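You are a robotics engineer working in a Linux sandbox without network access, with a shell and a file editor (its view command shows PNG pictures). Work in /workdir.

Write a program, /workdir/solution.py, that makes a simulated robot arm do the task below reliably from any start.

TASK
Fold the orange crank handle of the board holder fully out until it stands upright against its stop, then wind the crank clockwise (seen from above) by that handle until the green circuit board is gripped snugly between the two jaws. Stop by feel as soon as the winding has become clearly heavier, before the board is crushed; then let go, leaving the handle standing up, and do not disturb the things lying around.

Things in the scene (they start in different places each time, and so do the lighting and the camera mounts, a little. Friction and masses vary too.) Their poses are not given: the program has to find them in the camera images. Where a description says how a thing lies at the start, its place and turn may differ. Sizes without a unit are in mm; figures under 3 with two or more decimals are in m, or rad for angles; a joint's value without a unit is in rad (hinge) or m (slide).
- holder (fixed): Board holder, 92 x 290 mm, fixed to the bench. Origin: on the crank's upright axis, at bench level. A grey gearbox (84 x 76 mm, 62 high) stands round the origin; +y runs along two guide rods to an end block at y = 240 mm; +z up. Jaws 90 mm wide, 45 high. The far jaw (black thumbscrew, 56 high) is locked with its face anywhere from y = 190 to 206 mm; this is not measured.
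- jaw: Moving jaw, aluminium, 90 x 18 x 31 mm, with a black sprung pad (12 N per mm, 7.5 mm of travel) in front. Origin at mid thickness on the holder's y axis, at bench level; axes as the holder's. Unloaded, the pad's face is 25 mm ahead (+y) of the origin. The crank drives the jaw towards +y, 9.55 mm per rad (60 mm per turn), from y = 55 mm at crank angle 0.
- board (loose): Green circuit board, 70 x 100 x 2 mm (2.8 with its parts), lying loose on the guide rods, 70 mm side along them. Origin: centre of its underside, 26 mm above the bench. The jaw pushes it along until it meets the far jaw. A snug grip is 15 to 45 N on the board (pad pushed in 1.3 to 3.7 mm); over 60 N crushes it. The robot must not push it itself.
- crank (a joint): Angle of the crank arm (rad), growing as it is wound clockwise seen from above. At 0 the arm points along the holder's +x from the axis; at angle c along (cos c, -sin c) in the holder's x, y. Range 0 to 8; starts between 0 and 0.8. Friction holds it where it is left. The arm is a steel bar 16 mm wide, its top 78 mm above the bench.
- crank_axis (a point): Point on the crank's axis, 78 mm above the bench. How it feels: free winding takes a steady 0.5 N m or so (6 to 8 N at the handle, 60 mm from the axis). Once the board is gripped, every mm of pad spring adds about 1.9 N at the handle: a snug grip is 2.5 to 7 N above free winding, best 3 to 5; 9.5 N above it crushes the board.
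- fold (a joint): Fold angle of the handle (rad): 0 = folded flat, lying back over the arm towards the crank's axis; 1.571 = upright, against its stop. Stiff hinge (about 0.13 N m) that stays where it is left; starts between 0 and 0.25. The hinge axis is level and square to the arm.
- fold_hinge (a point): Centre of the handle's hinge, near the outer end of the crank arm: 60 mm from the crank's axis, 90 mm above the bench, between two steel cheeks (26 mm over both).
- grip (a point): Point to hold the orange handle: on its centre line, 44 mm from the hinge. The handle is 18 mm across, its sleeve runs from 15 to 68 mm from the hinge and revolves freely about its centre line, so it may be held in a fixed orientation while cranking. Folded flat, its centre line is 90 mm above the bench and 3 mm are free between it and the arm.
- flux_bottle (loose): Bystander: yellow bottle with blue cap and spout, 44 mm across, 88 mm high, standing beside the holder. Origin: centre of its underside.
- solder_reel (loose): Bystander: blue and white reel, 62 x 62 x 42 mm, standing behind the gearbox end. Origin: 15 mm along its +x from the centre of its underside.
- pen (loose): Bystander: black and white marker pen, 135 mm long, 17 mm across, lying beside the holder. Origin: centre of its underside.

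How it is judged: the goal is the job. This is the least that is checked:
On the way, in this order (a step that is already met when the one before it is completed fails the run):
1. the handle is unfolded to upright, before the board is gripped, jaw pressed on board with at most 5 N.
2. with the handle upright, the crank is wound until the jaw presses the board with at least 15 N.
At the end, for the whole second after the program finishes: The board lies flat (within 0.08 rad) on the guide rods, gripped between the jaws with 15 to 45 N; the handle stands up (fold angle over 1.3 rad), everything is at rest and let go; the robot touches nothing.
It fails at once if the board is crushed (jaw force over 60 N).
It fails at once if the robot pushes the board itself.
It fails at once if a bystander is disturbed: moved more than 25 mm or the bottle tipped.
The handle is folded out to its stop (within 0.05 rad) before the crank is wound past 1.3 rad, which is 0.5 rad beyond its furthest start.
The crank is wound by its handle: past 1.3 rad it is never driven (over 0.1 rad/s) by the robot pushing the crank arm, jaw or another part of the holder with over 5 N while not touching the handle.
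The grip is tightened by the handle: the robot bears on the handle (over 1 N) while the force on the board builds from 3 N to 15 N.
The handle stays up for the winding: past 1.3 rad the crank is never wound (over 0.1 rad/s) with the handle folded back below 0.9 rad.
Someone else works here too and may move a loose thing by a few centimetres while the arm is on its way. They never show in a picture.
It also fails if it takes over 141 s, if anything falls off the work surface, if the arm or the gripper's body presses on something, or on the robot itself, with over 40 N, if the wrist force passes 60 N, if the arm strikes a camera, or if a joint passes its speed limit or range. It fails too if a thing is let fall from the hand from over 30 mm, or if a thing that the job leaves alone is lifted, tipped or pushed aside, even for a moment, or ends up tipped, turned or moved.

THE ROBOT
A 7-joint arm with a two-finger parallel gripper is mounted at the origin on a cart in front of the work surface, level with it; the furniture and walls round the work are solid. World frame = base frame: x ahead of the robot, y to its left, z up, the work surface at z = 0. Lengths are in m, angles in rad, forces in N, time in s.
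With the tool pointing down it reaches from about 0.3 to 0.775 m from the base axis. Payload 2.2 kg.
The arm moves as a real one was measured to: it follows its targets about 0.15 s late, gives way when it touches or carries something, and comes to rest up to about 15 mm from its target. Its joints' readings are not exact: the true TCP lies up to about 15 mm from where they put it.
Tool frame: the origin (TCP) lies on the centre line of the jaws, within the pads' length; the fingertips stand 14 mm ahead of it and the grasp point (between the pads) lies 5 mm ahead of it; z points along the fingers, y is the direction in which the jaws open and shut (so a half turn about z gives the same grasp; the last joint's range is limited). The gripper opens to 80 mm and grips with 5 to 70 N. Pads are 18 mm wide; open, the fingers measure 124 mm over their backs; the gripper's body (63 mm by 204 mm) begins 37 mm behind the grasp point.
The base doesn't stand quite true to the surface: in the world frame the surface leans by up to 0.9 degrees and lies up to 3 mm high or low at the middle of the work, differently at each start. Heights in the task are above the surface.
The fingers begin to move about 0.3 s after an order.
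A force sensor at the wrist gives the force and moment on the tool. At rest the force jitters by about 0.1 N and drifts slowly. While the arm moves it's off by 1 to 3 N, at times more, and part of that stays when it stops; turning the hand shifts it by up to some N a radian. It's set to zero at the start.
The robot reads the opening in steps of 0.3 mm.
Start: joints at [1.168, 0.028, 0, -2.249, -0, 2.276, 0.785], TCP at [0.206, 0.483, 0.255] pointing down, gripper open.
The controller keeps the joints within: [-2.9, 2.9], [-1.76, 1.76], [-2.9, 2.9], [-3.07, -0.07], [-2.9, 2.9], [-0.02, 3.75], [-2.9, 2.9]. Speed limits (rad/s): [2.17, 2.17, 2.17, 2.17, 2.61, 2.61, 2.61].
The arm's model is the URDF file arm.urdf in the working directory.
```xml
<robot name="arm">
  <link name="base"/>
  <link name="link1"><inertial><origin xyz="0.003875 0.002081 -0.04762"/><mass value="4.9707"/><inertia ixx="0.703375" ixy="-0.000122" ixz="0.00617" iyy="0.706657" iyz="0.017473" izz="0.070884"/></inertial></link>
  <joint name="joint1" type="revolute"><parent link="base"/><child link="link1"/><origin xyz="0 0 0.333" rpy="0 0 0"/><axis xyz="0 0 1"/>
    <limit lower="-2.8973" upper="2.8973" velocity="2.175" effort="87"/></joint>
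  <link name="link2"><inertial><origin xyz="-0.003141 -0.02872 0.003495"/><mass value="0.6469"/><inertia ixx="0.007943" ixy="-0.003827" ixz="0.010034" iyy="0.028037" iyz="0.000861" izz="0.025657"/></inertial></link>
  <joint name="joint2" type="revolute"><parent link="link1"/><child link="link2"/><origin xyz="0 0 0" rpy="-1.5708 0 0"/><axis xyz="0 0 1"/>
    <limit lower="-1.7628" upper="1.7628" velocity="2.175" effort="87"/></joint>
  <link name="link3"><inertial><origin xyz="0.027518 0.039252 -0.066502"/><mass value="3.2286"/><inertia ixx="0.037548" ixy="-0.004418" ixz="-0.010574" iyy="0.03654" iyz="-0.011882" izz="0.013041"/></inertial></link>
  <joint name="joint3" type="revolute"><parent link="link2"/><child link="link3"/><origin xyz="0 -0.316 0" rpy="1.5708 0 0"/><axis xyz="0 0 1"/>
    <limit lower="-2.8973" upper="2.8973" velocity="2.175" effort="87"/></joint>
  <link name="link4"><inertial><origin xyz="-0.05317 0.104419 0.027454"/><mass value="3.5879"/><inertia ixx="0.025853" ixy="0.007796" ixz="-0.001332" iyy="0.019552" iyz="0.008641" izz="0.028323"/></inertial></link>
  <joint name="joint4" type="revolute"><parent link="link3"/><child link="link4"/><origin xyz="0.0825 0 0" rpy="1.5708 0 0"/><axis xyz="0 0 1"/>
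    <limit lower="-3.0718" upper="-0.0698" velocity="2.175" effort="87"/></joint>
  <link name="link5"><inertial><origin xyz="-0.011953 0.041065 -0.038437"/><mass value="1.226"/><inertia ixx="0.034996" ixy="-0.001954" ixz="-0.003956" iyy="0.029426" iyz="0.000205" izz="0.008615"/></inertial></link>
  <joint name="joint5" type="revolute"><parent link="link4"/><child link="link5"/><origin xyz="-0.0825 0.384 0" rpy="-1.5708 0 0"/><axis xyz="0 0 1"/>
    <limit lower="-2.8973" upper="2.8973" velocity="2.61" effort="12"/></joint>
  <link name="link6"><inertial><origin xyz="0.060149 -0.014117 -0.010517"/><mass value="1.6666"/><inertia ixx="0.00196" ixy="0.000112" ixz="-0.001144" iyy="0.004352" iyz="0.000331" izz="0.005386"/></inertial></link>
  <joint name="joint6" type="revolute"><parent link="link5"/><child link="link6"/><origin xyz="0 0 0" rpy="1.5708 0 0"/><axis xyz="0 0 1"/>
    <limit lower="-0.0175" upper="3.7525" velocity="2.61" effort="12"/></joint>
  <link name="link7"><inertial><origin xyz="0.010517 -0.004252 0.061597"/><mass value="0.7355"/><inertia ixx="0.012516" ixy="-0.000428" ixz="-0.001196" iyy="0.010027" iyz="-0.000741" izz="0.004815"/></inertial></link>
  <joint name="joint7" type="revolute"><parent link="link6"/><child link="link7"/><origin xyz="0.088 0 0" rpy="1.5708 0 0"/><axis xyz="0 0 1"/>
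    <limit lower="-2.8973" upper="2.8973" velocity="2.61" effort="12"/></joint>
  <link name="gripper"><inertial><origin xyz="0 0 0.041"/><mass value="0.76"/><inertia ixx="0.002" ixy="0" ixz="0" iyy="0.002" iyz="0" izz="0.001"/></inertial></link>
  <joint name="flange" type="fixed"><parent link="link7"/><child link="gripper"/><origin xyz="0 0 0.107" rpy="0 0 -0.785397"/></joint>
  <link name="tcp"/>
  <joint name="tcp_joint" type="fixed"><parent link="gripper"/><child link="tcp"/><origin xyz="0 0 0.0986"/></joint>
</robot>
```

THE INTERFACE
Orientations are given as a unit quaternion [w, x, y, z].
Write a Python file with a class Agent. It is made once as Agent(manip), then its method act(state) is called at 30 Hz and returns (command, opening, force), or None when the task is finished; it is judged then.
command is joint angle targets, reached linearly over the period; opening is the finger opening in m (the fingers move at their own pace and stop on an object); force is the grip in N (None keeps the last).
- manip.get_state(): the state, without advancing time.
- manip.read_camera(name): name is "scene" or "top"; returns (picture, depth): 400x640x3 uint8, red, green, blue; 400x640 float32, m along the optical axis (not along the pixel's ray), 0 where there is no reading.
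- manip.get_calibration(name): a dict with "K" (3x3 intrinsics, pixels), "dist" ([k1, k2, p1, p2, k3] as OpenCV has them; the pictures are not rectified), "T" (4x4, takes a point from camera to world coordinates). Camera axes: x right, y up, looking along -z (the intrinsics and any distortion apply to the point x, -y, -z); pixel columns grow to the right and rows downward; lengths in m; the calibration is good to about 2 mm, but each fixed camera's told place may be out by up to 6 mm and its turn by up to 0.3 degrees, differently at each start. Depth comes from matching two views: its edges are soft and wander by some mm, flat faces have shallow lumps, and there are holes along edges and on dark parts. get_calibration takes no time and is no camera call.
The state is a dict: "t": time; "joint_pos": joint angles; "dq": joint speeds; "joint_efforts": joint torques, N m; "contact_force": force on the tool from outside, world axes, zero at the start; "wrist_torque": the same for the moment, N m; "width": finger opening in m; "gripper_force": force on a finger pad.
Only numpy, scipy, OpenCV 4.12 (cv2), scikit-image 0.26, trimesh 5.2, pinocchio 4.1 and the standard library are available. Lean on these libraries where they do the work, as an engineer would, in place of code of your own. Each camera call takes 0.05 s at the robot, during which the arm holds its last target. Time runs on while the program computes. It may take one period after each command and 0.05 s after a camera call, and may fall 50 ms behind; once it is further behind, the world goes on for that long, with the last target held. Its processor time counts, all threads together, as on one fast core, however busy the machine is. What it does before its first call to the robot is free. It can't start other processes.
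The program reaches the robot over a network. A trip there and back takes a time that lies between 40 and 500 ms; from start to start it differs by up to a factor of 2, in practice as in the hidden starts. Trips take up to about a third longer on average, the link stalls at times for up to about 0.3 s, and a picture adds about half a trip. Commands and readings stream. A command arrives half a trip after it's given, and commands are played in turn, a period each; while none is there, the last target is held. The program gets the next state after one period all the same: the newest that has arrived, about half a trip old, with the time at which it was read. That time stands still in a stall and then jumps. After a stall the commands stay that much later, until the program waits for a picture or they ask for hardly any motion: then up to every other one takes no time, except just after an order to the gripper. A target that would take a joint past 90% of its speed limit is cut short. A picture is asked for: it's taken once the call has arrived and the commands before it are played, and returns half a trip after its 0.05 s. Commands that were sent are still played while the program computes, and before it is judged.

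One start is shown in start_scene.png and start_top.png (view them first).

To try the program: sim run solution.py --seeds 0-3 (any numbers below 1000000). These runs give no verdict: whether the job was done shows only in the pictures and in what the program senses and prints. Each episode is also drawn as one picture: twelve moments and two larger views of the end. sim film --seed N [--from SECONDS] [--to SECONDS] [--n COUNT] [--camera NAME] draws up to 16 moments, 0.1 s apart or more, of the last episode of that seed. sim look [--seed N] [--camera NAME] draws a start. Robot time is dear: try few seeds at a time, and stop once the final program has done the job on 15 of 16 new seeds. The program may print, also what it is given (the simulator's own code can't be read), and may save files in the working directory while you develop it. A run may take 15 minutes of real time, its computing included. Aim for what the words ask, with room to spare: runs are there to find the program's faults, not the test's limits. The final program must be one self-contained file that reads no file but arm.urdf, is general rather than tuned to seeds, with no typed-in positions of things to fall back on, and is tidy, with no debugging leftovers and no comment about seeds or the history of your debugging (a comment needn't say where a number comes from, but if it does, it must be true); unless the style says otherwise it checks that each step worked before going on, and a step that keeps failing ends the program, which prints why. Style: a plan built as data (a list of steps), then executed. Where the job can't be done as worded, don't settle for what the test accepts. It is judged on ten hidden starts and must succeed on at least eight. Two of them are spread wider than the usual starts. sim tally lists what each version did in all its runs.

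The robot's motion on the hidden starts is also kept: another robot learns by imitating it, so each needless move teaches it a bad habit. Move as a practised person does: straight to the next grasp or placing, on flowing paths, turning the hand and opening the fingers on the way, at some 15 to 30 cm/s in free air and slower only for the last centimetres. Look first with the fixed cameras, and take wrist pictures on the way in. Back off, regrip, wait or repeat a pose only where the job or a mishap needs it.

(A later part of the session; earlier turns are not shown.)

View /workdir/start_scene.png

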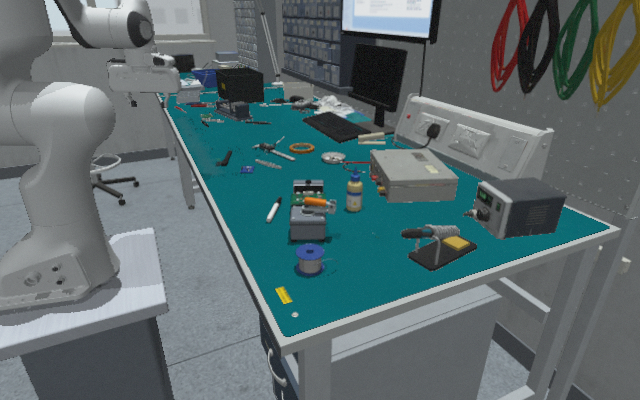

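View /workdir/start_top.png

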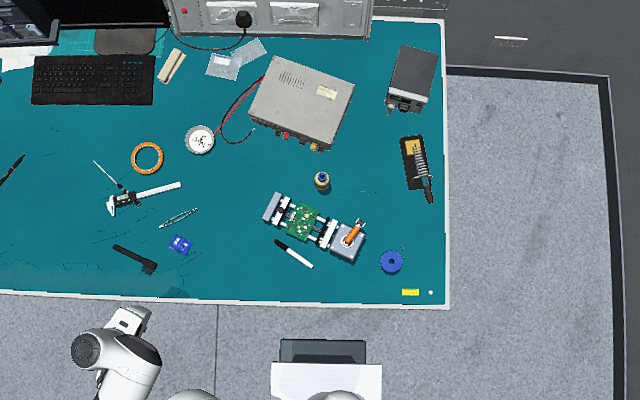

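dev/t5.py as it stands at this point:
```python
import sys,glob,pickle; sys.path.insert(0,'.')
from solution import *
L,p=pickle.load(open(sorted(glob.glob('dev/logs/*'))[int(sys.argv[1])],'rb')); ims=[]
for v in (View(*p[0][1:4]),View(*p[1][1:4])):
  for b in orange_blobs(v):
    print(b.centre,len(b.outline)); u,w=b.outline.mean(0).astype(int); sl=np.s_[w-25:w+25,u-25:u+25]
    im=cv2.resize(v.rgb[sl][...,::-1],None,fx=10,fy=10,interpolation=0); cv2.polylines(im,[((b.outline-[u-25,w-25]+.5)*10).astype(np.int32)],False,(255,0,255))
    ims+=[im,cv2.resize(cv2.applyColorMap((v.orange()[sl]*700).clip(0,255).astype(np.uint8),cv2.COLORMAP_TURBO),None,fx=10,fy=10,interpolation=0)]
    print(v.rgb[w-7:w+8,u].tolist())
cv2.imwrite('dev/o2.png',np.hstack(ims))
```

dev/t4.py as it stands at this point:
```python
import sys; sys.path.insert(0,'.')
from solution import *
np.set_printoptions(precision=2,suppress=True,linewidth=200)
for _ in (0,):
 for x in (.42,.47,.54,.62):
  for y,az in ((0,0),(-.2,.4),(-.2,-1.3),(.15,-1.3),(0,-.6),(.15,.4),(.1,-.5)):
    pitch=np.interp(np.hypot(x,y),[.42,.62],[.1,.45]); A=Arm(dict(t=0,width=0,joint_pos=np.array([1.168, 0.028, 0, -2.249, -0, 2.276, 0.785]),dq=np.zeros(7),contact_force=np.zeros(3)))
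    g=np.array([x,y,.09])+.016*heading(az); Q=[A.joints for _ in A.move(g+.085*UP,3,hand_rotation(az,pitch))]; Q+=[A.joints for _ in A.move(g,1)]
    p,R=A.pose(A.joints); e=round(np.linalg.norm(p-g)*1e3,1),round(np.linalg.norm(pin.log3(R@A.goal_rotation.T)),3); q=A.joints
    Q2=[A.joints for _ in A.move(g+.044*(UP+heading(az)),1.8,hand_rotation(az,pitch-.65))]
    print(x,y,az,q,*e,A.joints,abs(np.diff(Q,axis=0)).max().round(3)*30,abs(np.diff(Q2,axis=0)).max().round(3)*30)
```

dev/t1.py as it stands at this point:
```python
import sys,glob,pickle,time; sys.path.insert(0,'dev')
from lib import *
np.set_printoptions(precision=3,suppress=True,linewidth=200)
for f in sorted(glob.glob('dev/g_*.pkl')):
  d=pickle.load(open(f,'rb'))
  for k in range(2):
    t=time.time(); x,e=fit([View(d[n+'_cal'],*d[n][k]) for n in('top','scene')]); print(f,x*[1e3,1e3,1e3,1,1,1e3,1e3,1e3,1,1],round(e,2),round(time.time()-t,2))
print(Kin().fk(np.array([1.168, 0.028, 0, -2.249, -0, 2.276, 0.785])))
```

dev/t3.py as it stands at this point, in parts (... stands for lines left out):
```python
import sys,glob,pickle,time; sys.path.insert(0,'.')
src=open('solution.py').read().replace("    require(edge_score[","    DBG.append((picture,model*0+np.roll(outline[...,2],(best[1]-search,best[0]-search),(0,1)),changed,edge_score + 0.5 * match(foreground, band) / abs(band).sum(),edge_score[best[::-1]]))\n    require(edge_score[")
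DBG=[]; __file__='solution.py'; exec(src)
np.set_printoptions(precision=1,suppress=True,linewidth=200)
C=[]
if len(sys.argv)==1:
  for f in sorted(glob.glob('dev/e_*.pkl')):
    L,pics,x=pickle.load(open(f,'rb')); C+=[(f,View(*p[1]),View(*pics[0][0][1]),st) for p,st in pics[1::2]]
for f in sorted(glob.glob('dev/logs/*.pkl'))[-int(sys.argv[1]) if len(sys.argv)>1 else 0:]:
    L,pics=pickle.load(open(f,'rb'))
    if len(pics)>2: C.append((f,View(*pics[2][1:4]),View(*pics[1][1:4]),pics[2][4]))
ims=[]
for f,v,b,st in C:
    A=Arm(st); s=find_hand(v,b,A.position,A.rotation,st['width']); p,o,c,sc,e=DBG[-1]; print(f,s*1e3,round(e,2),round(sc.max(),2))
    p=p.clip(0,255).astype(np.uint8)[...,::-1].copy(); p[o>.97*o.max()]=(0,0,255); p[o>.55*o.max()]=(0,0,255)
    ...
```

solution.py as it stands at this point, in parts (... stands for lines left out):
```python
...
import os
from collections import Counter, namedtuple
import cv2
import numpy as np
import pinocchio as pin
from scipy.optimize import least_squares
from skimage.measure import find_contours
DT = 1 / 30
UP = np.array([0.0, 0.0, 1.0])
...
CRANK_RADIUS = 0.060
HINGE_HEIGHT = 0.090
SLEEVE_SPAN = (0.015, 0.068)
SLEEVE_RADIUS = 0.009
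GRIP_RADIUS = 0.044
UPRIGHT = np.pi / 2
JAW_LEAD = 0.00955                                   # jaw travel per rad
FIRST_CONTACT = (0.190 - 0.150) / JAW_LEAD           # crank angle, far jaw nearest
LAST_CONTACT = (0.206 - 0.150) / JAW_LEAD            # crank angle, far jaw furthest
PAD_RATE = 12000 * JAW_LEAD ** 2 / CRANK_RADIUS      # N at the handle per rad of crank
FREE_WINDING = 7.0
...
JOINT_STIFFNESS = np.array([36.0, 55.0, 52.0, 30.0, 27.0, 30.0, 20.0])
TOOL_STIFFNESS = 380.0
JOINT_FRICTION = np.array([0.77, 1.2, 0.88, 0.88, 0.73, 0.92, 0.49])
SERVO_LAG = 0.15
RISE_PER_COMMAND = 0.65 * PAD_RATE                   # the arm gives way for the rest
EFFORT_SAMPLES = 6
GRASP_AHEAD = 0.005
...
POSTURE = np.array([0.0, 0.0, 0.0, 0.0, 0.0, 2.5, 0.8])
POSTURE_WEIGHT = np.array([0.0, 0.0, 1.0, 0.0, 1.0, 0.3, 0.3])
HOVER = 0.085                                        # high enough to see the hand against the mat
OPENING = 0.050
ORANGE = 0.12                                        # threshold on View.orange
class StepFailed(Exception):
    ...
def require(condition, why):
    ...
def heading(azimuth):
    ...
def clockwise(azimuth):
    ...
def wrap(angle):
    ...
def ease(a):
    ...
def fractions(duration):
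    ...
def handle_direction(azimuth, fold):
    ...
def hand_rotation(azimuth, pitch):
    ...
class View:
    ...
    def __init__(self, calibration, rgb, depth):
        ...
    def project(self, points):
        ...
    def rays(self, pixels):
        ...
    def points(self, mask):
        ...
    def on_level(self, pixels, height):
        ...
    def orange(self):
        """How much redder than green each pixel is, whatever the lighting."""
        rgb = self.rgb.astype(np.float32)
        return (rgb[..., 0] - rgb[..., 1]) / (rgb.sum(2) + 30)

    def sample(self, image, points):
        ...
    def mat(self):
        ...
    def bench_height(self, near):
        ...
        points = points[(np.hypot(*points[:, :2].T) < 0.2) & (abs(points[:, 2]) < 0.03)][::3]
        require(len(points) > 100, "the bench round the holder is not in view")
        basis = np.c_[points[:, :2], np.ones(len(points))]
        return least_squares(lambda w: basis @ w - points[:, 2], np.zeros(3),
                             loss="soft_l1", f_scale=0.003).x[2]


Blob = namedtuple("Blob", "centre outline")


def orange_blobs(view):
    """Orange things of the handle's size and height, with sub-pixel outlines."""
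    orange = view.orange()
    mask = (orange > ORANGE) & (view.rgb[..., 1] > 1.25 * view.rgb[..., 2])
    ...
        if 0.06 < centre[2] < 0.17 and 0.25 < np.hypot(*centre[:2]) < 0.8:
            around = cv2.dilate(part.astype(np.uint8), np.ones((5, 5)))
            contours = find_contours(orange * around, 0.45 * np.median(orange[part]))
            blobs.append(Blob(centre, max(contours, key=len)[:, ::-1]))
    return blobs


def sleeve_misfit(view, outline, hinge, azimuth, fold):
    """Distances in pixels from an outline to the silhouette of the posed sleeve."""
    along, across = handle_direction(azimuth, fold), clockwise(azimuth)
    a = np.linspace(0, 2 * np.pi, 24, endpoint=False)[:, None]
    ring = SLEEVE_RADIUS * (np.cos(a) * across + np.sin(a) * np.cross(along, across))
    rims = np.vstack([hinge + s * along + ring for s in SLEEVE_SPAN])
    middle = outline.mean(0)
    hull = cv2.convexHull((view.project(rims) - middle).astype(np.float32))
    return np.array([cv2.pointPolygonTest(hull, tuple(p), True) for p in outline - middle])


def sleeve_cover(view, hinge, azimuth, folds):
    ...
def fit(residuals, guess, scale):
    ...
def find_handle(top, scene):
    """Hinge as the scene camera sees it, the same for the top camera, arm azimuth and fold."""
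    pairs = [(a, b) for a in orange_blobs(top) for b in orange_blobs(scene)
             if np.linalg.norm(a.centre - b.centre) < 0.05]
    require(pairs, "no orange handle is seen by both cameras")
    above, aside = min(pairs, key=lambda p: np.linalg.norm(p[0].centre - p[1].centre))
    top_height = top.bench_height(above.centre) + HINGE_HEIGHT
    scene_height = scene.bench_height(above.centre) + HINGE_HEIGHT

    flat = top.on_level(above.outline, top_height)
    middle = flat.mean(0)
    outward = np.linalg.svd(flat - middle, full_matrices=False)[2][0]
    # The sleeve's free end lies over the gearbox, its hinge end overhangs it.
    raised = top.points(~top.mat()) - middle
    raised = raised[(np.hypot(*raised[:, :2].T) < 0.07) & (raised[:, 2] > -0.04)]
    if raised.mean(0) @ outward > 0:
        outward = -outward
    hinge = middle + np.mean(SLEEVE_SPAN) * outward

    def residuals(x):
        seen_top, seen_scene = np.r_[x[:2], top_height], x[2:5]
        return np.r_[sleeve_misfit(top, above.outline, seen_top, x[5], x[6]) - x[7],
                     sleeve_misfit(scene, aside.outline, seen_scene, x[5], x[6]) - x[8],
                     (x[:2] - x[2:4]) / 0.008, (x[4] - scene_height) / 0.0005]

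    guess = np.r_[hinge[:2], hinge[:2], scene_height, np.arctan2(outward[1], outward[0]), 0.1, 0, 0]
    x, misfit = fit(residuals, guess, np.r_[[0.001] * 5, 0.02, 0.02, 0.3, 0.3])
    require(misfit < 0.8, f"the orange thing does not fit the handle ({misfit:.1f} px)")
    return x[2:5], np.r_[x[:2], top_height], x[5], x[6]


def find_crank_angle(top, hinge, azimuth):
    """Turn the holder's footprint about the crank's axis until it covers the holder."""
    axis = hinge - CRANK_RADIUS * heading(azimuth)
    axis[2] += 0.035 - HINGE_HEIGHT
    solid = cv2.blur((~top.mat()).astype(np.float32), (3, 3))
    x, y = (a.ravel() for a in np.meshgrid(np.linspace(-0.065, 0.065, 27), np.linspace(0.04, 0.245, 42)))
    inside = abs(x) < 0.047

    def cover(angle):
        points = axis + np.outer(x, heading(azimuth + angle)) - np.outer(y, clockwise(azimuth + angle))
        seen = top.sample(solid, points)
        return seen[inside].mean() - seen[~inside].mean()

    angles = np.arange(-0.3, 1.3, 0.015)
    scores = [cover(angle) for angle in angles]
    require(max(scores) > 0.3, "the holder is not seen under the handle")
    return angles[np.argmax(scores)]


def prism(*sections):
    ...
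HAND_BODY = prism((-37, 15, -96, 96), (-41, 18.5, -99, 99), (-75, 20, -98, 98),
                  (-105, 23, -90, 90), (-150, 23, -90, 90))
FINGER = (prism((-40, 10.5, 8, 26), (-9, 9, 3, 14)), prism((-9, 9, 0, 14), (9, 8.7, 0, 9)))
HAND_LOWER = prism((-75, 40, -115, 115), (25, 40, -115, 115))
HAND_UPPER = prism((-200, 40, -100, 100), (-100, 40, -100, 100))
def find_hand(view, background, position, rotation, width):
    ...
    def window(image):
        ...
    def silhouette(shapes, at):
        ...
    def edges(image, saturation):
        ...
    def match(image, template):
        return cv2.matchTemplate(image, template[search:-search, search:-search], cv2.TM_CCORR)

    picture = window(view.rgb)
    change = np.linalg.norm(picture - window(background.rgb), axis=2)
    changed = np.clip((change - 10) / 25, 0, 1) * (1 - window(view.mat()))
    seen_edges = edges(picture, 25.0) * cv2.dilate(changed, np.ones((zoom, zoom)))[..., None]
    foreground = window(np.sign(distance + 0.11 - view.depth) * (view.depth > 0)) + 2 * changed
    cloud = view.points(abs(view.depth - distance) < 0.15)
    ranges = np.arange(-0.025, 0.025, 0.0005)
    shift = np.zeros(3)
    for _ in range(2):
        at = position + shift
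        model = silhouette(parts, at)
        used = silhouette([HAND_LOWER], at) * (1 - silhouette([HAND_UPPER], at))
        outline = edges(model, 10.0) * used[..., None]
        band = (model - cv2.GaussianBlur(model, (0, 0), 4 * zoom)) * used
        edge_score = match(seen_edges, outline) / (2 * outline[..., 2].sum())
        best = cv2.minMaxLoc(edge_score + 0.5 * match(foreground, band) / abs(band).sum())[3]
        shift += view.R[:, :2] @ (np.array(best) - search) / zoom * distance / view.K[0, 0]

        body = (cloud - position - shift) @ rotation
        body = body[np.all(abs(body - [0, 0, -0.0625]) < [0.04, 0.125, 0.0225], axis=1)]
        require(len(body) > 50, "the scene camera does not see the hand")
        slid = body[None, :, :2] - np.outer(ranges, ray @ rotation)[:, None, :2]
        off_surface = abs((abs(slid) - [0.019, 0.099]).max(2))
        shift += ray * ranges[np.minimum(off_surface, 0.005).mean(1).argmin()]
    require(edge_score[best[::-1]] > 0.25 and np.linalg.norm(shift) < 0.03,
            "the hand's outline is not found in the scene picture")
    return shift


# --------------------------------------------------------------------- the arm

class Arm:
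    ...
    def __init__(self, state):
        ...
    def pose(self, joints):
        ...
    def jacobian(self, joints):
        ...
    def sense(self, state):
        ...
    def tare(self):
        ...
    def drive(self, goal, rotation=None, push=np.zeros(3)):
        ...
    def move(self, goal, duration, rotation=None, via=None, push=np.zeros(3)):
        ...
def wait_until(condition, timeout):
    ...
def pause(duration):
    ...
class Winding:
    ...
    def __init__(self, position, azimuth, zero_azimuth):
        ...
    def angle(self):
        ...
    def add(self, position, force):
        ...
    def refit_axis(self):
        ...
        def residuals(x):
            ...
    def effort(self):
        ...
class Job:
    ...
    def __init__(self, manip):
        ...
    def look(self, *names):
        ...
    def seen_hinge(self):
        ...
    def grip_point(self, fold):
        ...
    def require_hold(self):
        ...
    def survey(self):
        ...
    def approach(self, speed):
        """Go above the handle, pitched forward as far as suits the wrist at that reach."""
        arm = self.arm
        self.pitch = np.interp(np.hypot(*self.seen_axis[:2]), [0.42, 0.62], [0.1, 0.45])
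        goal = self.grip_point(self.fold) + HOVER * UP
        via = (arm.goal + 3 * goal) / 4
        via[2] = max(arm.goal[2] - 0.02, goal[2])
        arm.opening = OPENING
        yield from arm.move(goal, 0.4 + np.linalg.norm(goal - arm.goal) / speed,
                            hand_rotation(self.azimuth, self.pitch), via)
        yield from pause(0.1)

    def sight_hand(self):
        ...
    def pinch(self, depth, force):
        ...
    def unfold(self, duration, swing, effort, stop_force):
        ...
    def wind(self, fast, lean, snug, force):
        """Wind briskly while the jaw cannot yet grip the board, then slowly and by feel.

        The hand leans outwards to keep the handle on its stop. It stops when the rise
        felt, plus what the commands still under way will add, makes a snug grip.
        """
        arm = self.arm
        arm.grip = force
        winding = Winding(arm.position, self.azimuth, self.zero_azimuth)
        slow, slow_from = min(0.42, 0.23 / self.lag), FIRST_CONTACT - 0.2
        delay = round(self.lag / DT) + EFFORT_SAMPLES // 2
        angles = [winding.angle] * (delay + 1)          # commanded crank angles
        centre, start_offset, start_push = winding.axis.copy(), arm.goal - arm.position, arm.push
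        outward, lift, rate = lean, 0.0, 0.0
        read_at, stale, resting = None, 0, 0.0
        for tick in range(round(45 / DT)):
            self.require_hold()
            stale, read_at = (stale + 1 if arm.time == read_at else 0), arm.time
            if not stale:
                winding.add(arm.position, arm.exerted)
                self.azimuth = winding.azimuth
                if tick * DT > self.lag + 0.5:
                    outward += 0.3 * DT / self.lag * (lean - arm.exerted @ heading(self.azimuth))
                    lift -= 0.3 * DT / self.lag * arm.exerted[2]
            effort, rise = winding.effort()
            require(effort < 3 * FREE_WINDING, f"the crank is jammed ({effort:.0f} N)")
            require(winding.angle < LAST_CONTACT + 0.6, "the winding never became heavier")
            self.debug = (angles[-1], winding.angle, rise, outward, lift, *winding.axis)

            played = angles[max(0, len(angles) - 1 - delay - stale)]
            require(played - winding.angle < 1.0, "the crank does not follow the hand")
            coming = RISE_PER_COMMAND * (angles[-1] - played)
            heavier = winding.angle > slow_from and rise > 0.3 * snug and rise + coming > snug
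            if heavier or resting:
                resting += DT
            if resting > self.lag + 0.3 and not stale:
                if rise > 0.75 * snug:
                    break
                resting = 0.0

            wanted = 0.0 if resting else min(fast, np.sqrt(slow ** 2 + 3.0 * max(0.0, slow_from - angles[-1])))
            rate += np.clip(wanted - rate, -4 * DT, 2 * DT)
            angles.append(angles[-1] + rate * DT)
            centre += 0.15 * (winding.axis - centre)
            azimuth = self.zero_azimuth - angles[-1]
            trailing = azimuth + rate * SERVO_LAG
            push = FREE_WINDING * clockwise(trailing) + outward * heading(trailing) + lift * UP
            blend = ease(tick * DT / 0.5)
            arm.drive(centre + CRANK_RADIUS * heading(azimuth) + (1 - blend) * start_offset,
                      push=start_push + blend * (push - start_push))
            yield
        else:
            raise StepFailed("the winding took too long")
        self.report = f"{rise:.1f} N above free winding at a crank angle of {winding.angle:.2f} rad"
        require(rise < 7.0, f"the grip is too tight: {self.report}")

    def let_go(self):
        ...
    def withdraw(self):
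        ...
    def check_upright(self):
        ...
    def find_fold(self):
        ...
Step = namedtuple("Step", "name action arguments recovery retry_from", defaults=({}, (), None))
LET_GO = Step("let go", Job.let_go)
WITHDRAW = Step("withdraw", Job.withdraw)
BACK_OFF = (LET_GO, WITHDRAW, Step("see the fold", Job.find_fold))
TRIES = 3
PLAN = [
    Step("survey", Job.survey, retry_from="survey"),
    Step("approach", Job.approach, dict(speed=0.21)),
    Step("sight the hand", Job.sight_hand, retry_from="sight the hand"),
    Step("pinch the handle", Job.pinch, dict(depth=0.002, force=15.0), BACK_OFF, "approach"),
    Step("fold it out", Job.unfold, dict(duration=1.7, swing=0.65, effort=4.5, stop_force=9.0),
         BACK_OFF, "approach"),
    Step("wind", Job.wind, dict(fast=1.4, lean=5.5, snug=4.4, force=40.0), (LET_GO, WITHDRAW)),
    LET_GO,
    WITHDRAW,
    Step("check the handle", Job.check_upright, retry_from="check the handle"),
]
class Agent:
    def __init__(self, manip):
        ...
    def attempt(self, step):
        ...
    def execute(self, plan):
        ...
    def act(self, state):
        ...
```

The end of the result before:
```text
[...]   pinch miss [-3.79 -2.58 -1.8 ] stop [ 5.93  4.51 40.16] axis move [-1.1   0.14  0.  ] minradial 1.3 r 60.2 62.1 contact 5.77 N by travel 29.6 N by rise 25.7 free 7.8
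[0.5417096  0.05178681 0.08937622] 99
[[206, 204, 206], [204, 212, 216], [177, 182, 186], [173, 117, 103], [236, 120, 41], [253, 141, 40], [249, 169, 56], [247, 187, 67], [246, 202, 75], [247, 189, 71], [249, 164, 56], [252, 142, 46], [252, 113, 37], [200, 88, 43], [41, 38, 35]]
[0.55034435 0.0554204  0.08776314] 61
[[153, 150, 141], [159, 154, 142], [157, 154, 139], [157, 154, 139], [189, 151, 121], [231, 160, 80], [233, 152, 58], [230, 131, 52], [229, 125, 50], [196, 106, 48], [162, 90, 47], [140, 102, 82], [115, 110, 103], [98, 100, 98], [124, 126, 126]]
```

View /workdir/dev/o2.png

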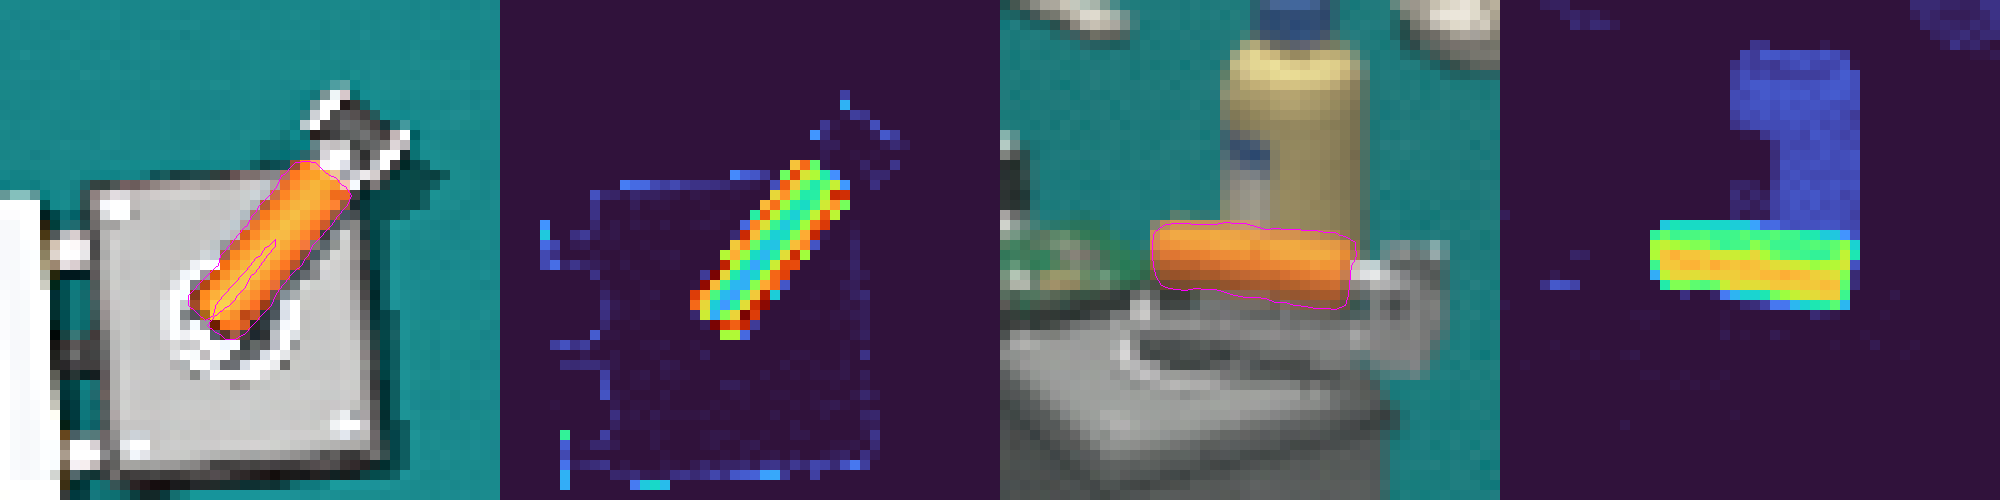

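```bash
cd /workdir; python - <<'E'
s=open('solution.py').read()
s=s.replace('''        """How much redder than green each pixel is, whatever the lighting."""
        rgb = self.rgb.astype(np.float32)
        return (rgb[..., 0] - rgb[..., 1]) / (rgb.sum(2) + 30)
''','''        """How orange each pixel is: red over green, or over blue where red is overexposed."""
        red, green, blue = cv2.split(self.rgb.astype(np.float32))
        total = red + green + blue + 30
        return np.maximum((red - green) / total, np.where(red > 235, (red - blue) / total - 0.08, -1))
''')
a=s.index('Blob = namedtuple'); b=s.index('def sleeve_misfit')
s=s[:a]+'''def orange_patches(view):
    """Masks of the orange patches that have about the handle's size in the picture."""
    mask = (view.orange() > ORANGE) & (view.rgb[..., 1] > 1.25 * view.rgb[..., 2])
    mask = cv2.morphologyEx(mask.astype(np.uint8), cv2.MORPH_CLOSE, np.ones((3, 3)))
    _, labels, stats, _ = cv2.connectedComponentsWithStats(mask)
    area = stats[:, cv2.CC_STAT_AREA]
    return [labels == label for label in np.nonzero((area > 50) & (area < 600))[0]]


def patch_outline(view, patch):
    """Sub-pixel outline of a convex orange patch, without the notches left by highlights."""
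    orange = view.orange() * cv2.dilate(patch.astype(np.uint8), np.ones((5, 5)))
    contours = find_contours(orange, 0.45 * np.median(orange[patch]))
    outline = np.vstack([c for c in contours if len(c) > 20])[:, ::-1]
    hull = cv2.convexHull(outline.astype(np.float32))
    return outline[[cv2.pointPolygonTest(hull, tuple(p), True) < 1.0 for p in outline]]


def handle_outlines(top, scene):
    """Rough centre and both outlines of the orange patch that is at the handle's height."""
    aside = [(patch, np.argwhere(patch).mean(0)[::-1]) for patch in orange_patches(scene)]
    matches = []
    for patch in orange_patches(top):
        points = top.points(patch)
        if len(points) < 15:
            continue
        centre = np.median(points, axis=0)
        if 0.055 < centre[2] < 0.15 and 0.25 < np.hypot(*centre[:2]) < 0.8:
            expected = scene.project(centre)[0]
            matches += [(np.linalg.norm(pixel - expected), centre, patch, other) for other, pixel in aside]
    distance, centre, patch, other = min(matches, key=lambda m: m[0], default=(np.inf, None, None, None))
    require(distance < 25, "no orange handle is seen by both cameras")
    return centre, patch_outline(top, patch), patch_outline(scene, other)


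'''+s[b:]
a=s.index('    pairs = [(a, b)'); b=s.index('    top_height =')
s=s[:a]+'    centre, above, aside = handle_outlines(top, scene)\n'+s[b:]
s=s.replace('above.centre','centre').replace('above.outline','above').replace('aside.outline','aside')
s=s.replace("misfit < 0.8","misfit < 1.0").replace("LAST_CONTACT + 0.6","LAST_CONTACT + 0.8")
s=s.replace("if tick * DT > self.lag + 0.5:","if winding.angle > slow_from - 0.3:")
open('solution.py','w').write(s)
E
cat > dev/t6.py <<'E'
import sys,glob,pickle,time; sys.path.insert(0,'.')
__file__='solution.py'; exec(open('solution.py').read().replace("    require(misfit <","    MF.append(misfit)\n    require(misfit <").replace('    require(max(scores)','    MF.append(max(scores))\n    require(max(scores)')); MF=[]
np.set_printoptions(precision=2,suppress=True,linewidth=200)
C=[]
for f in sorted(glob.glob('dev/g_*.pkl')):
    d=pickle.load(open(f,'rb')); C.append([(d[n+'_cal'],*d[n][0]) for n in('top','scene')])
for f in sorted(glob.glob('dev/logs/*'))[8:]:
    p=pickle.load(open(f,'rb'))[1]; C.append([p[0][1:4],p[1][1:4]])
for i,c in enumerate(C):
    out=[];ref=None
    for g in (1,.55,1.25,1.5,(1.12,1,.85),(.88,1,1.12)):
        V=[View(a,(b*np.array(g)).clip(0,255).astype(np.uint8),d) for a,b,d in c]
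        try:
            h,ht,a,fo=find_handle(*V); x=np.r_[h*1e3,a,fo,a+find_crank_angle(V[0],ht,a)]
            if ref is None: ref=x; out.append(f'{x} {MF[-2]:.2f} {MF[-1]:.2f}')
            else: out.append(f'{np.linalg.norm((x-ref)[:3]):.1f}/{abs(x-ref)[3:].max():.2f}/{MF[-2]:.1f}')
        except StepFailed as e: out.append(str(e))
    print(i,' | '.join(out))
E
python dev/t6.py; python dev/t3.py 4
```

View /workdir/dev/o.png

```text
0 [554.48  55.01  97.99  -0.46   0.06  -0.45] 0.21 0.77 | 0.0/0.01/0.2 | 0.1/0.00/0.2 | 0.3/0.01/0.2 | 0.6/0.01/0.2 | 0.5/0.00/0.2
1 [629.72  60.37  87.3   -0.44   0.09   0.19] 0.20 0.74 | 0.0/0.00/0.2 | 0.2/0.00/0.2 | 1.5/0.01/0.2 | 0.8/0.00/0.2 | 0.2/0.00/0.2
2 [573.75 -85.41  86.55  -0.66   0.14  -0.39] 0.26 0.75 | 0.0/0.00/0.3 | 0.3/0.00/0.3 | 1.0/0.01/0.3 | 0.2/0.00/0.3 | 0.3/0.01/0.3
3 [555.69 -53.57  85.66  -0.06   0.23  -0.06] 0.18 0.73 | 0.0/0.00/0.2 | 0.1/0.00/0.2 | 0.1/0.00/0.2 | 0.1/0.00/0.2 | 0.1/0.00/0.2
4 [584.34 -41.33  92.42  -0.98   0.27  -0.39] 0.27 0.76 | 0.1/0.00/0.3 | 0.8/0.01/0.3 | 0.2/0.01/0.3 | 0.1/0.00/0.3 | 0.2/0.00/0.3
5 [515.98 -33.71  89.3   -0.72   0.06  -0.26] 0.29 0.73 | 0.2/0.00/0.3 | 0.5/0.01/0.3 | 0.1/0.01/0.3 | 0.1/0.00/0.3 | 0.4/0.00/0.3
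6 [ 576.95 -152.93   93.15   -0.7     0.04   -0.21] 0.23 0.71 | 0.2/0.00/0.2 | 0.1/0.00/0.2 | 0.2/0.00/0.3 | 0.1/0.00/0.2 | 0.4/0.00/0.2
7 [584.12  31.74  88.78  -0.47   0.06  -0.29] 0.21 0.76 | 0.1/0.01/0.2 | 0.2/0.00/0.2 | 2.1/0.02/0.2 | 0.2/0.00/0.2 | 0.3/0.00/0.2
8 [581.66  36.46  87.06  -0.69   0.01   0.06] 0.28 0.75 | 0.9/0.01/0.3 | 0.8/0.00/0.3 | 1.2/0.01/0.3 | 1.4/0.01/0.3 | 1.2/0.00/0.3
9 [ 567.17 -128.39   95.33   -0.54    0.24   -0.35] 0.21 0.74 | 0.1/0.00/0.2 | 0.5/0.00/0.2 | 0.2/0.01/0.2 | 0.2/0.00/0.2 | 0.2/0.00/0.2
10 [ 520.4  -110.62   85.79   -1.28   -0.07   -0.41] 0.41 0.74 | 0.2/0.00/0.4 | 0.2/0.01/0.4 | 0.8/0.01/0.4 | 0.3/0.01/0.4 | 3.4/0.03/0.3
11 [704.57   8.55  92.94  -0.17   0.21   0.07] 0.30 0.73 | 0.1/0.01/0.3 | 0.3/0.01/0.3 | 1.0/0.01/0.3 | 0.5/0.01/0.3 | 0.7/0.01/0.3
12 [516.13 -33.66  89.1   -0.72   0.07  -0.26] 0.29 0.73 | 0.1/0.00/0.3 | 0.7/0.01/0.3 | 0.1/0.01/0.3 | 0.2/0.00/0.3 | 0.2/0.00/0.3
dev/logs/009_1675.pkl [-4.   4.8 -0.3] 0.51 1.17
dev/logs/010_1678.pkl [-11.4   1.6  -6.2] 0.33 0.94
dev/logs/011_1676.pkl [-9.9  1.1  0.3] 0.45 1.05
dev/logs/012_1742.pkl [-7.7 -0.3 -3.5] 0.32 0.92
```

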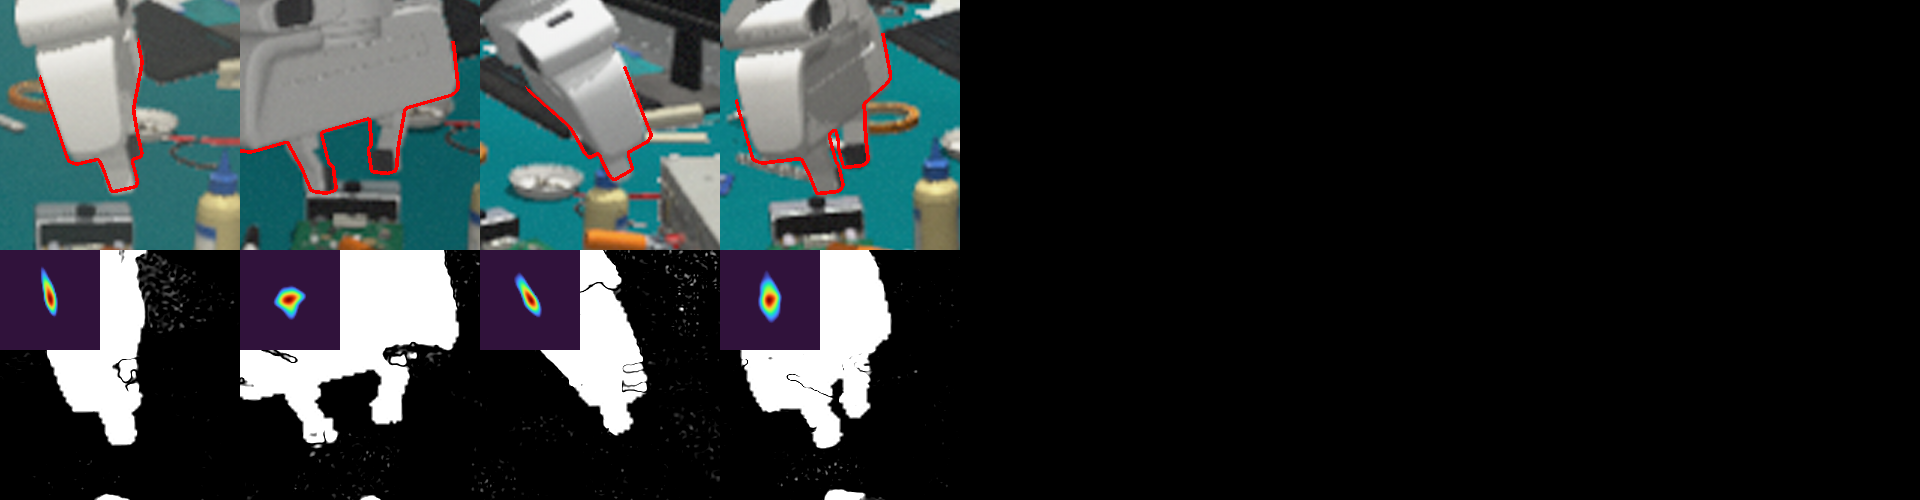

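```bash
cd /workdir; cat > dev/t5.py <<'E'
import sys,glob,pickle; sys.path.insert(0,'.')
from solution import *
rows=[]
for k in sys.argv[1:]:
  L,p=pickle.load(open(sorted(glob.glob('dev/logs/*'))[int(k)],'rb')); ims=[]; V=(View(*p[0][1:4]),View(*p[1][1:4]))
  h,ht,az,f=find_handle(*V); print(h,ht-h,az,f)
  for v,o,H in zip(V,handle_outlines(*V)[1:],(ht,h)):
    u,w=o.mean(0).astype(int); sl=np.s_[w-20:w+20,u-20:u+20]
    im=cv2.resize(v.rgb[sl][...,::-1],None,fx=12,fy=12,interpolation=0); T=lambda x:((x-[u-20,w-20]+.5)*12).astype(np.int32)
    for x in T(o): cv2.circle(im,tuple(x),2,(255,0,255),-1)
    al,ac=handle_direction(az,f),clockwise(az); a=np.linspace(0,6.283,24)[:,None]; ring=.009*(np.cos(a)*ac+np.sin(a)*np.cross(al,ac))
    cv2.polylines(im,[cv2.convexHull(T(v.project(np.vstack([H+s*al+ring for s in SLEEVE_SPAN]))))],True,(255,0,0))
    ims+=[im,cv2.resize(cv2.applyColorMap((v.orange()[sl]*700).clip(0,255).astype(np.uint8),cv2.COLORMAP_TURBO),None,fx=12,fy=12,interpolation=0)]
  rows.append(np.hstack(ims))
cv2.imwrite('dev/o2.png',np.vstack(rows))
E
python dev/t5.py 10 6 12
```

View /workdir/dev/o2.png

```text
[ 0.52039528 -0.11062252  0.08578681] [-0.00562205 -0.01138942 -0.00382211] -1.2780003323662745 -0.06592672667213459
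[ 0.58423101 -0.04164767  0.09255547] [-0.00329602 -0.00426272  0.00070411] -0.9788817961844142 0.26595346711034973
[ 0.51612828 -0.03365858  0.08910035] [-0.00012155  0.00032051 -0.00556025] -0.721849721168308 0.06543217607142482
```

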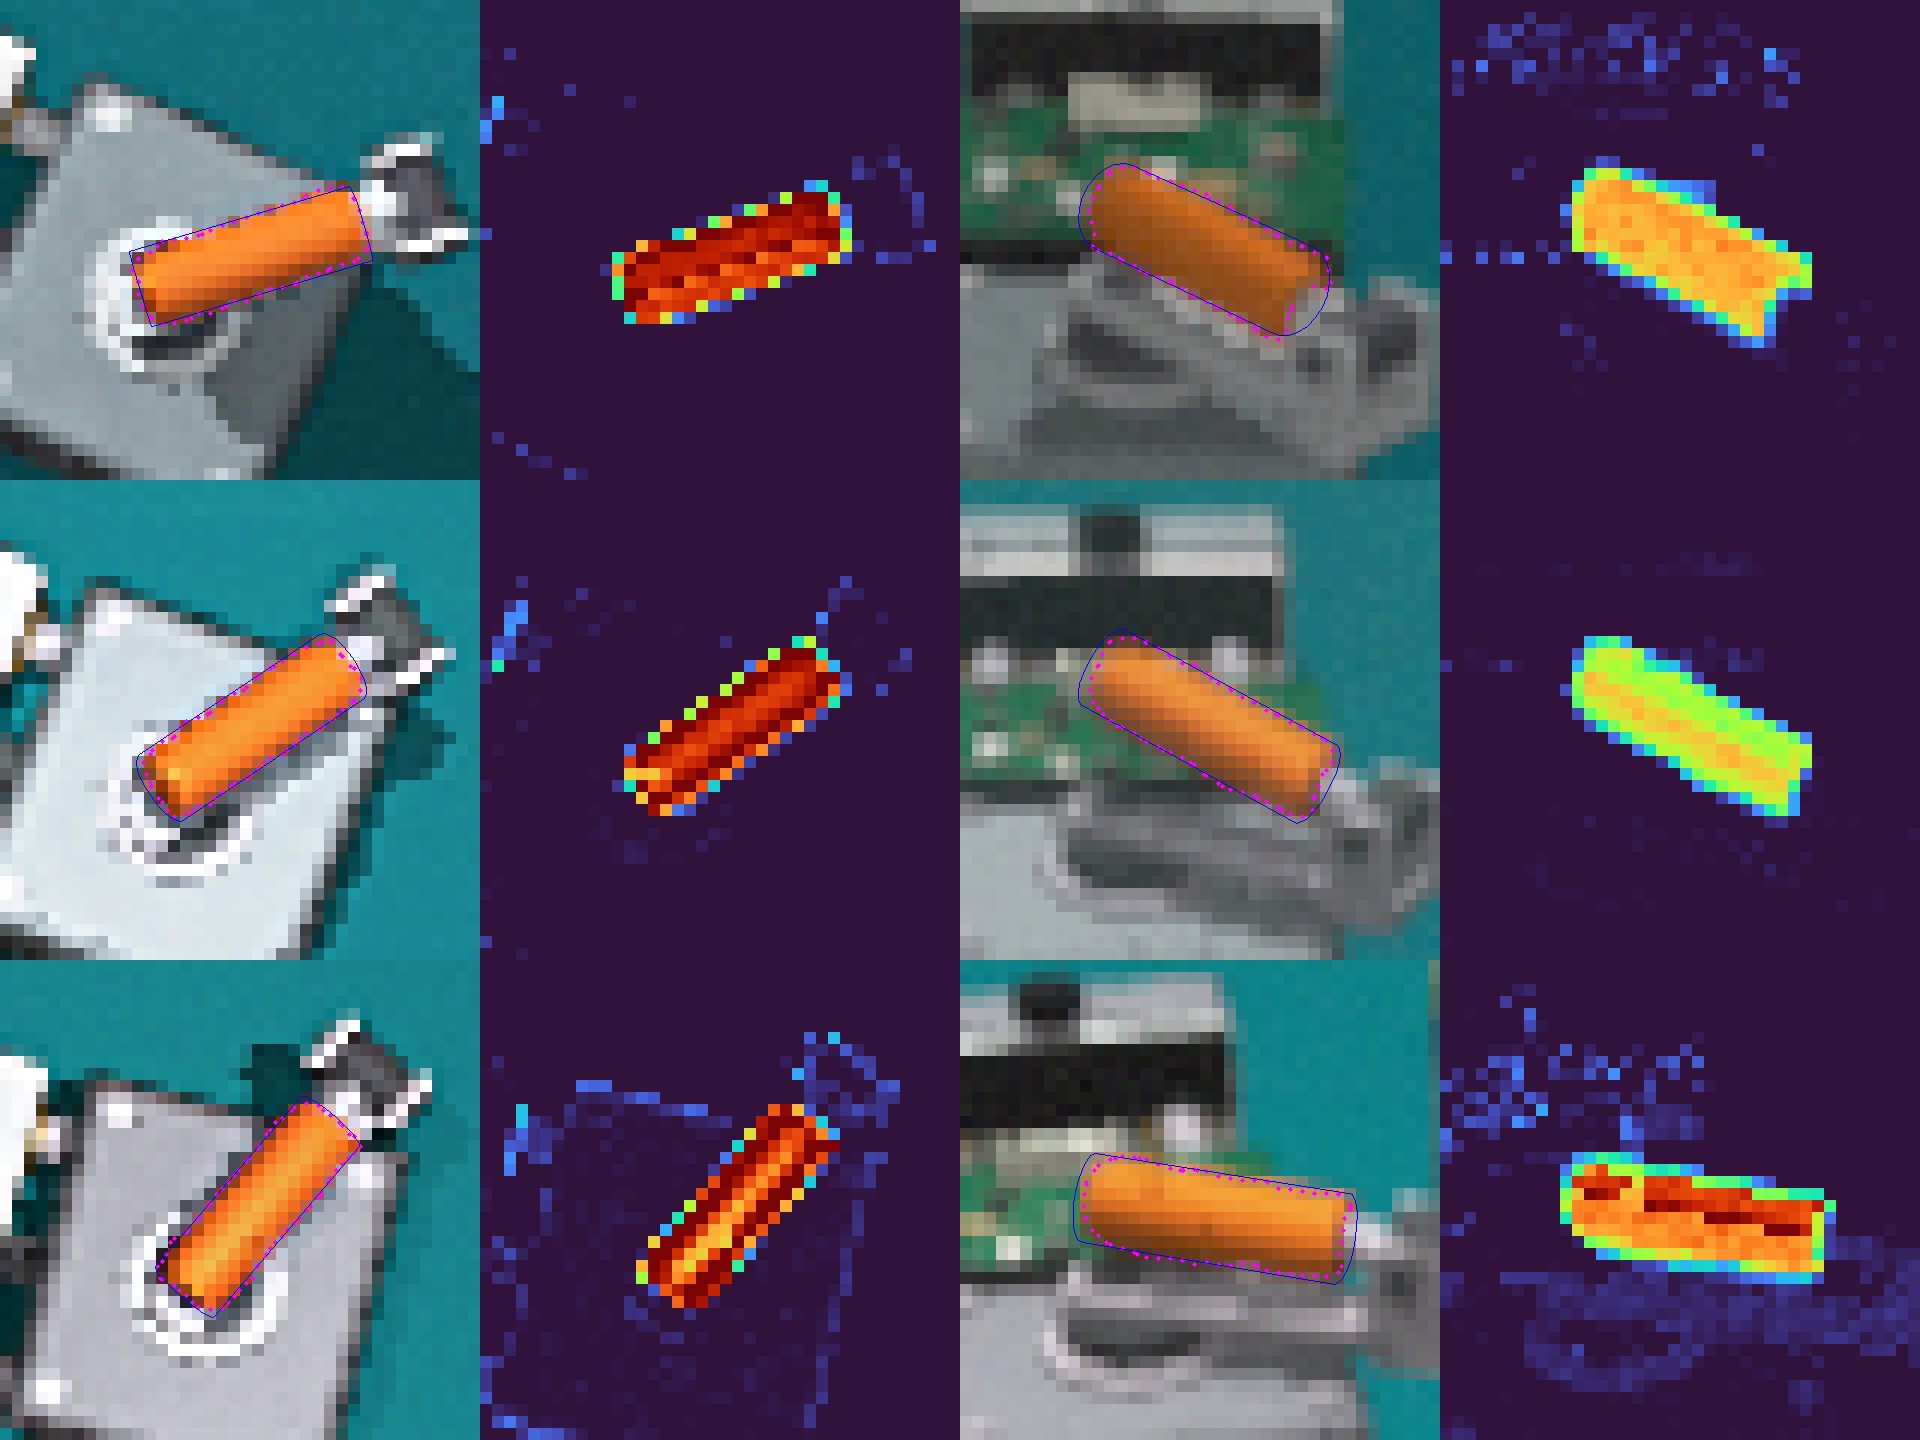

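```bash
cd /workdir; python - <<'E'
s=open('solution.py').read()
s=s.replace('''    x, misfit = fit(residuals, guess, np.r_[[0.001] * 5, 0.02, 0.02, 0.3, 0.3])
''','''    scale = np.r_[[0.001] * 5, 0.02, 0.02, 0.3, 0.3]
    x, _ = fit(residuals, guess, scale)
    # Seen from the side, the handle's steel stem hides part of the sleeve's end: refit without it.
    stem = scene.project(x[2:5] + 0.012 * handle_direction(x[5], x[6]))
    aside = aside[np.linalg.norm(aside - stem, axis=1) > 4.5]
    x, misfit = fit(residuals, x, scale)
''')
s=s.replace("[0.42, 0.62], [0.1, 0.45])","[0.42, 0.62, 0.70], [0.1, 0.45, 0.7])")
s=s.replace("edge_score = match(seen_edges, outline) / (2 * outline[..., 2].sum())\n        best = cv2.minMaxLoc(edge_score + 0.5 * match(foreground, band) / abs(band).sum())[3]","scores = match(seen_edges, outline) / outline[..., 2].sum() + match(foreground, band) / abs(band).sum()\n        _, score, _, best = cv2.minMaxLoc(scores)").replace("require(edge_score[best[::-1]] > 0.25 and np.linalg.norm(shift) < 0.03,","require(score > 1.2 and np.linalg.norm(shift) < 0.035,")
open('solution.py','w').write(s)
s=open('dev/t3.py').read()
s=s.replace('"    require(edge_score["','"    require(score >"').replace('edge_score + 0.5 * match(foreground, band) / abs(band).sum(),edge_score[best[::-1]]))\\n    require(edge_score[','scores/2,score))\\n    require(score >'); open('dev/t3.py','w').write(s)
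E
python dev/t6.py | cut -c1-150; python dev/t3.py 4
cat > dev/t4.py <<'E'
import sys; sys.path.insert(0,'.')
from solution import *
np.set_printoptions(precision=2,suppress=True,linewidth=200)
for x in (.37,.42,.65,.69):
  for y,az in ((0,0),(-.2,.5),(-.2,-1.4),(.15,-1.4),(0,-.6)):
    pitch=np.interp(np.hypot(x,y),[.42,.62,.7],[.1,.45,.7]); A=Arm(dict(t=0,width=0,joint_pos=np.array([1.168, 0.028, 0, -2.249, -0, 2.276, 0.785]),dq=np.zeros(7),contact_force=np.zeros(3)))
    g=np.array([x,y,.09])+.016*heading(az); Q=[];E=[]
    def run(gen):
        for _ in gen: Q.append(A.joints); p,R=A.pose(A.joints); E.append((np.linalg.norm(p-A.goal)*1e3,np.linalg.norm(pin.log3(R@A.goal_rotation.T))))
    run(A.move(g+.085*UP,3,hand_rotation(az,pitch))); run(A.move(g,1)); run(A.move(g+.044*(UP+heading(az)),1.7,hand_rotation(az,pitch-.65)))
    run(A.drive(np.array([x,y,.134])+.06*heading(az-c)) for c in np.arange(0,6.3,1.4/30)); run(A.move(A.goal+.085*UP,.9))
    print(x,y,az,np.max(E,0),np.max(Q,0),abs(np.diff(Q,axis=0)).max(0)*30)
E
python dev/t4.py
```

```text
0 [555.51  55.4   98.01  -0.47   0.05  -0.44] 0.19 0.77 | 0.0/0.00/0.2 | 0.1/0.00/0.2 | 0.6/0.01/0.2 | 0.1/0.00/0.2 | 0.5/0.01/0.2
1 [630.16  60.55  87.31  -0.44   0.08   0.19] 0.20 0.74 | 0.1/0.00/0.2 | 0.3/0.00/0.2 | 1.8/0.01/0.2 | 1.1/0.01/0.2 | 0.3/0.00/0.2
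2 [574.44 -86.41  86.57  -0.67   0.14  -0.38] 0.22 0.75 | 0.0/0.00/0.2 | 0.4/0.00/0.2 | 0.9/0.01/0.2 | 0.2/0.00/0.2 | 0.1/0.01/0.2
3 [556.13 -54.87  85.67  -0.07   0.24  -0.07] 0.15 0.73 | 0.0/0.00/0.1 | 0.2/0.00/0.1 | 0.1/0.00/0.1 | 0.1/0.00/0.1 | 0.1/0.00/0.2
4 [584.39 -45.06  92.42  -0.97   0.28  -0.4 ] 0.19 0.76 | 0.1/0.00/0.2 | 0.6/0.00/0.2 | 0.2/0.00/0.2 | 0.1/0.00/0.2 | 0.2/0.00/0.2
5 [517.23 -35.88  89.32  -0.72   0.07  -0.25] 0.21 0.73 | 0.2/0.00/0.2 | 0.7/0.01/0.2 | 0.3/0.01/0.3 | 0.2/0.00/0.2 | 0.3/0.01/0.2
6 [ 577.62 -153.84   93.18   -0.71    0.04   -0.2 ] 0.18 0.71 | 0.1/0.00/0.2 | 0.1/0.00/0.2 | 0.3/0.00/0.2 | 0.0/0.00/0.2 | 0.1/0.00/0.2
7 [583.6   30.25  88.77  -0.47   0.07  -0.29] 0.20 0.76 | 0.1/0.01/0.2 | 0.3/0.00/0.2 | 1.1/0.01/0.2 | 0.4/0.00/0.2 | 0.7/0.00/0.2
8 [582.79  34.59  87.08  -0.69   0.02   0.06] 0.24 0.75 | 0.6/0.01/0.3 | 0.5/0.00/0.2 | 0.6/0.01/0.3 | 0.7/0.00/0.3 | 1.6/0.00/0.3
9 [ 567.18 -129.02   95.33   -0.54    0.25   -0.35] 0.20 0.75 | 0.1/0.00/0.2 | 0.1/0.00/0.2 | 0.6/0.00/0.2 | 0.2/0.00/0.2 | 0.2/0.00/0.2
10 [ 521.43 -118.92   85.76   -1.22    0.     -0.41] 0.17 0.74 | 0.3/0.00/0.2 | 0.2/0.00/0.2 | 0.7/0.01/0.2 | 0.6/0.01/0.2 | 0.3/0.00/0.2
11 [706.32   8.03  92.97  -0.17   0.2    0.07] 0.24 0.73 | 0.1/0.00/0.3 | 0.1/0.00/0.3 | 1.5/0.01/0.3 | 0.1/0.00/0.3 | 0.8/0.00/0.3
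12 [517.35 -35.61  89.13  -0.72   0.07  -0.25] 0.21 0.73 | 0.2/0.00/0.2 | 0.7/0.00/0.2 | 0.1/0.01/0.3 | 0.1/0.00/0.2 | 0.2/0.00/0.2
dev/logs/009_1675.pkl [-4.   4.8 -0.3] 2.34 1.17
dev/logs/010_1678.pkl [-11.4   1.6  -6.2] 1.87 0.94
dev/logs/011_1676.pkl [-9.9  1.1  0.3] 2.11 1.05
dev/logs/012_1742.pkl [-7.7 -0.3 -3.5] 1.85 0.92
0.37 0 0 [0. 0.] [ 1.17  0.28  0.01 -2.16  0.07  2.99  0.92] [0.83 0.58 0.05 0.7  0.13 1.15 0.17]
0.37 -0.2 0.5 [0. 0.] [ 1.17  0.31  0.23 -2.19  0.23  2.87  0.78] [1.18 0.65 0.54 0.75 0.85 0.94 0.92]
0.37 -0.2 -1.4 [4.34 0.01] [ 1.17  0.32  0.13 -2.16  0.5   2.88  1.86] [1.46 0.68 0.53 0.76 0.78 0.97 0.83]
0.37 0.15 -1.4 [0. 0.] [ 1.17  0.13  0.16 -2.25  1.1   2.81  2.77] [0.68 0.5  0.54 0.39 1.7  0.63 1.69]
0.37 0 -0.6 [0. 0.] [ 1.17  0.25  0.1  -2.24  0.36  2.96  1.59] [0.91 0.58 0.56 0.62 0.85 1.08 0.79]
0.42 0 0 [0. 0.] [ 1.17  0.4   0.01 -1.97  0.06  2.93  0.88] [0.83 0.49 0.04 0.74 0.11 1.16 0.13]
0.42 -0.2 0.5 [0. 0.] [ 1.17  0.39  0.39 -2.05  0.34  2.88  0.78] [1.09 0.6  0.83 0.72 0.74 0.92 0.96]
0.42 -0.2 -1.4 [0. 0.] [ 1.17  0.39  0.18 -2.06  0.47  2.88  2.04] [1.46 0.63 0.83 0.71 0.75 0.92 0.84]
0.42 0.15 -1.4 [0. 0.] [ 1.17  0.23  0.16 -2.25  0.98  2.74  2.76] [0.87 0.43 0.71 0.33 1.39 0.55 1.45]
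0.42 0 -0.6 [0. 0.] [ 1.17  0.36  0.07 -2.06  0.34  2.91  1.52] [0.91 0.48 0.47 0.64 0.54 1.08 0.57]
0.65 0 0 [0. 0.] [ 1.17  0.78  0.01 -1.33  0.01  3.27  0.87] [0.89 0.53 0.25 0.85 0.42 1.32 0.25]
0.65 -0.2 0.5 [0.01 0.  ] [ 1.17  0.82  0.62 -1.33  1.08  2.93  0.78] [1.08 0.78 0.9  0.93 2.11 0.9  2.33]
0.65 -0.2 -1.4 [0.01 0.  ] [ 1.17  0.91  0.18 -1.33  0.08  2.72  2.44] [1.39 0.75 0.94 0.84 1.1  0.58 1.5 ]
0.65 0.15 -1.4 [0. 0.] [ 1.17  0.85  0.   -1.43  0.15  2.44  2.71] [0.73 0.61 0.6  0.65 0.64 0.33 1.42]
0.65 0 -0.6 [0. 0.] [ 1.17  0.77  0.06 -1.41  0.09  3.08  1.85] [0.97 0.55 0.9  0.7  0.8  1.08 1.01]
0.69 0 0 [0. 0.] [ 1.17  0.84  0.02 -1.25  0.    3.38  0.87] [0.91 0.61 0.54 0.83 0.82 1.33 0.57]
0.69 -0.2 0.5 [0.01 0.  ] [ 1.17  0.95  0.65 -1.11  1.12  2.92  0.78] [1.14 0.79 0.91 0.99 2.28 0.91 2.5 ]
0.69 -0.2 -1.4 [0.01 0.  ] [ 1.17  1.    0.15 -1.08  0.05  2.64  2.43] [1.35 0.83 0.93 0.93 1.16 0.55 1.53]
0.69 0.15 -1.4 [0. 0.] [ 1.17  0.99  0.   -1.14  0.08  2.38  2.71] [0.61 0.77 0.71 0.8  0.73 0.33 1.45]
0.69 0 -0.6 [0. 0.] [ 1.17  0.88  0.05 -1.3   0.16  3.13  2.01] [0.97 0.66 0.99 0.7  1.07 1.07 1.25]
```

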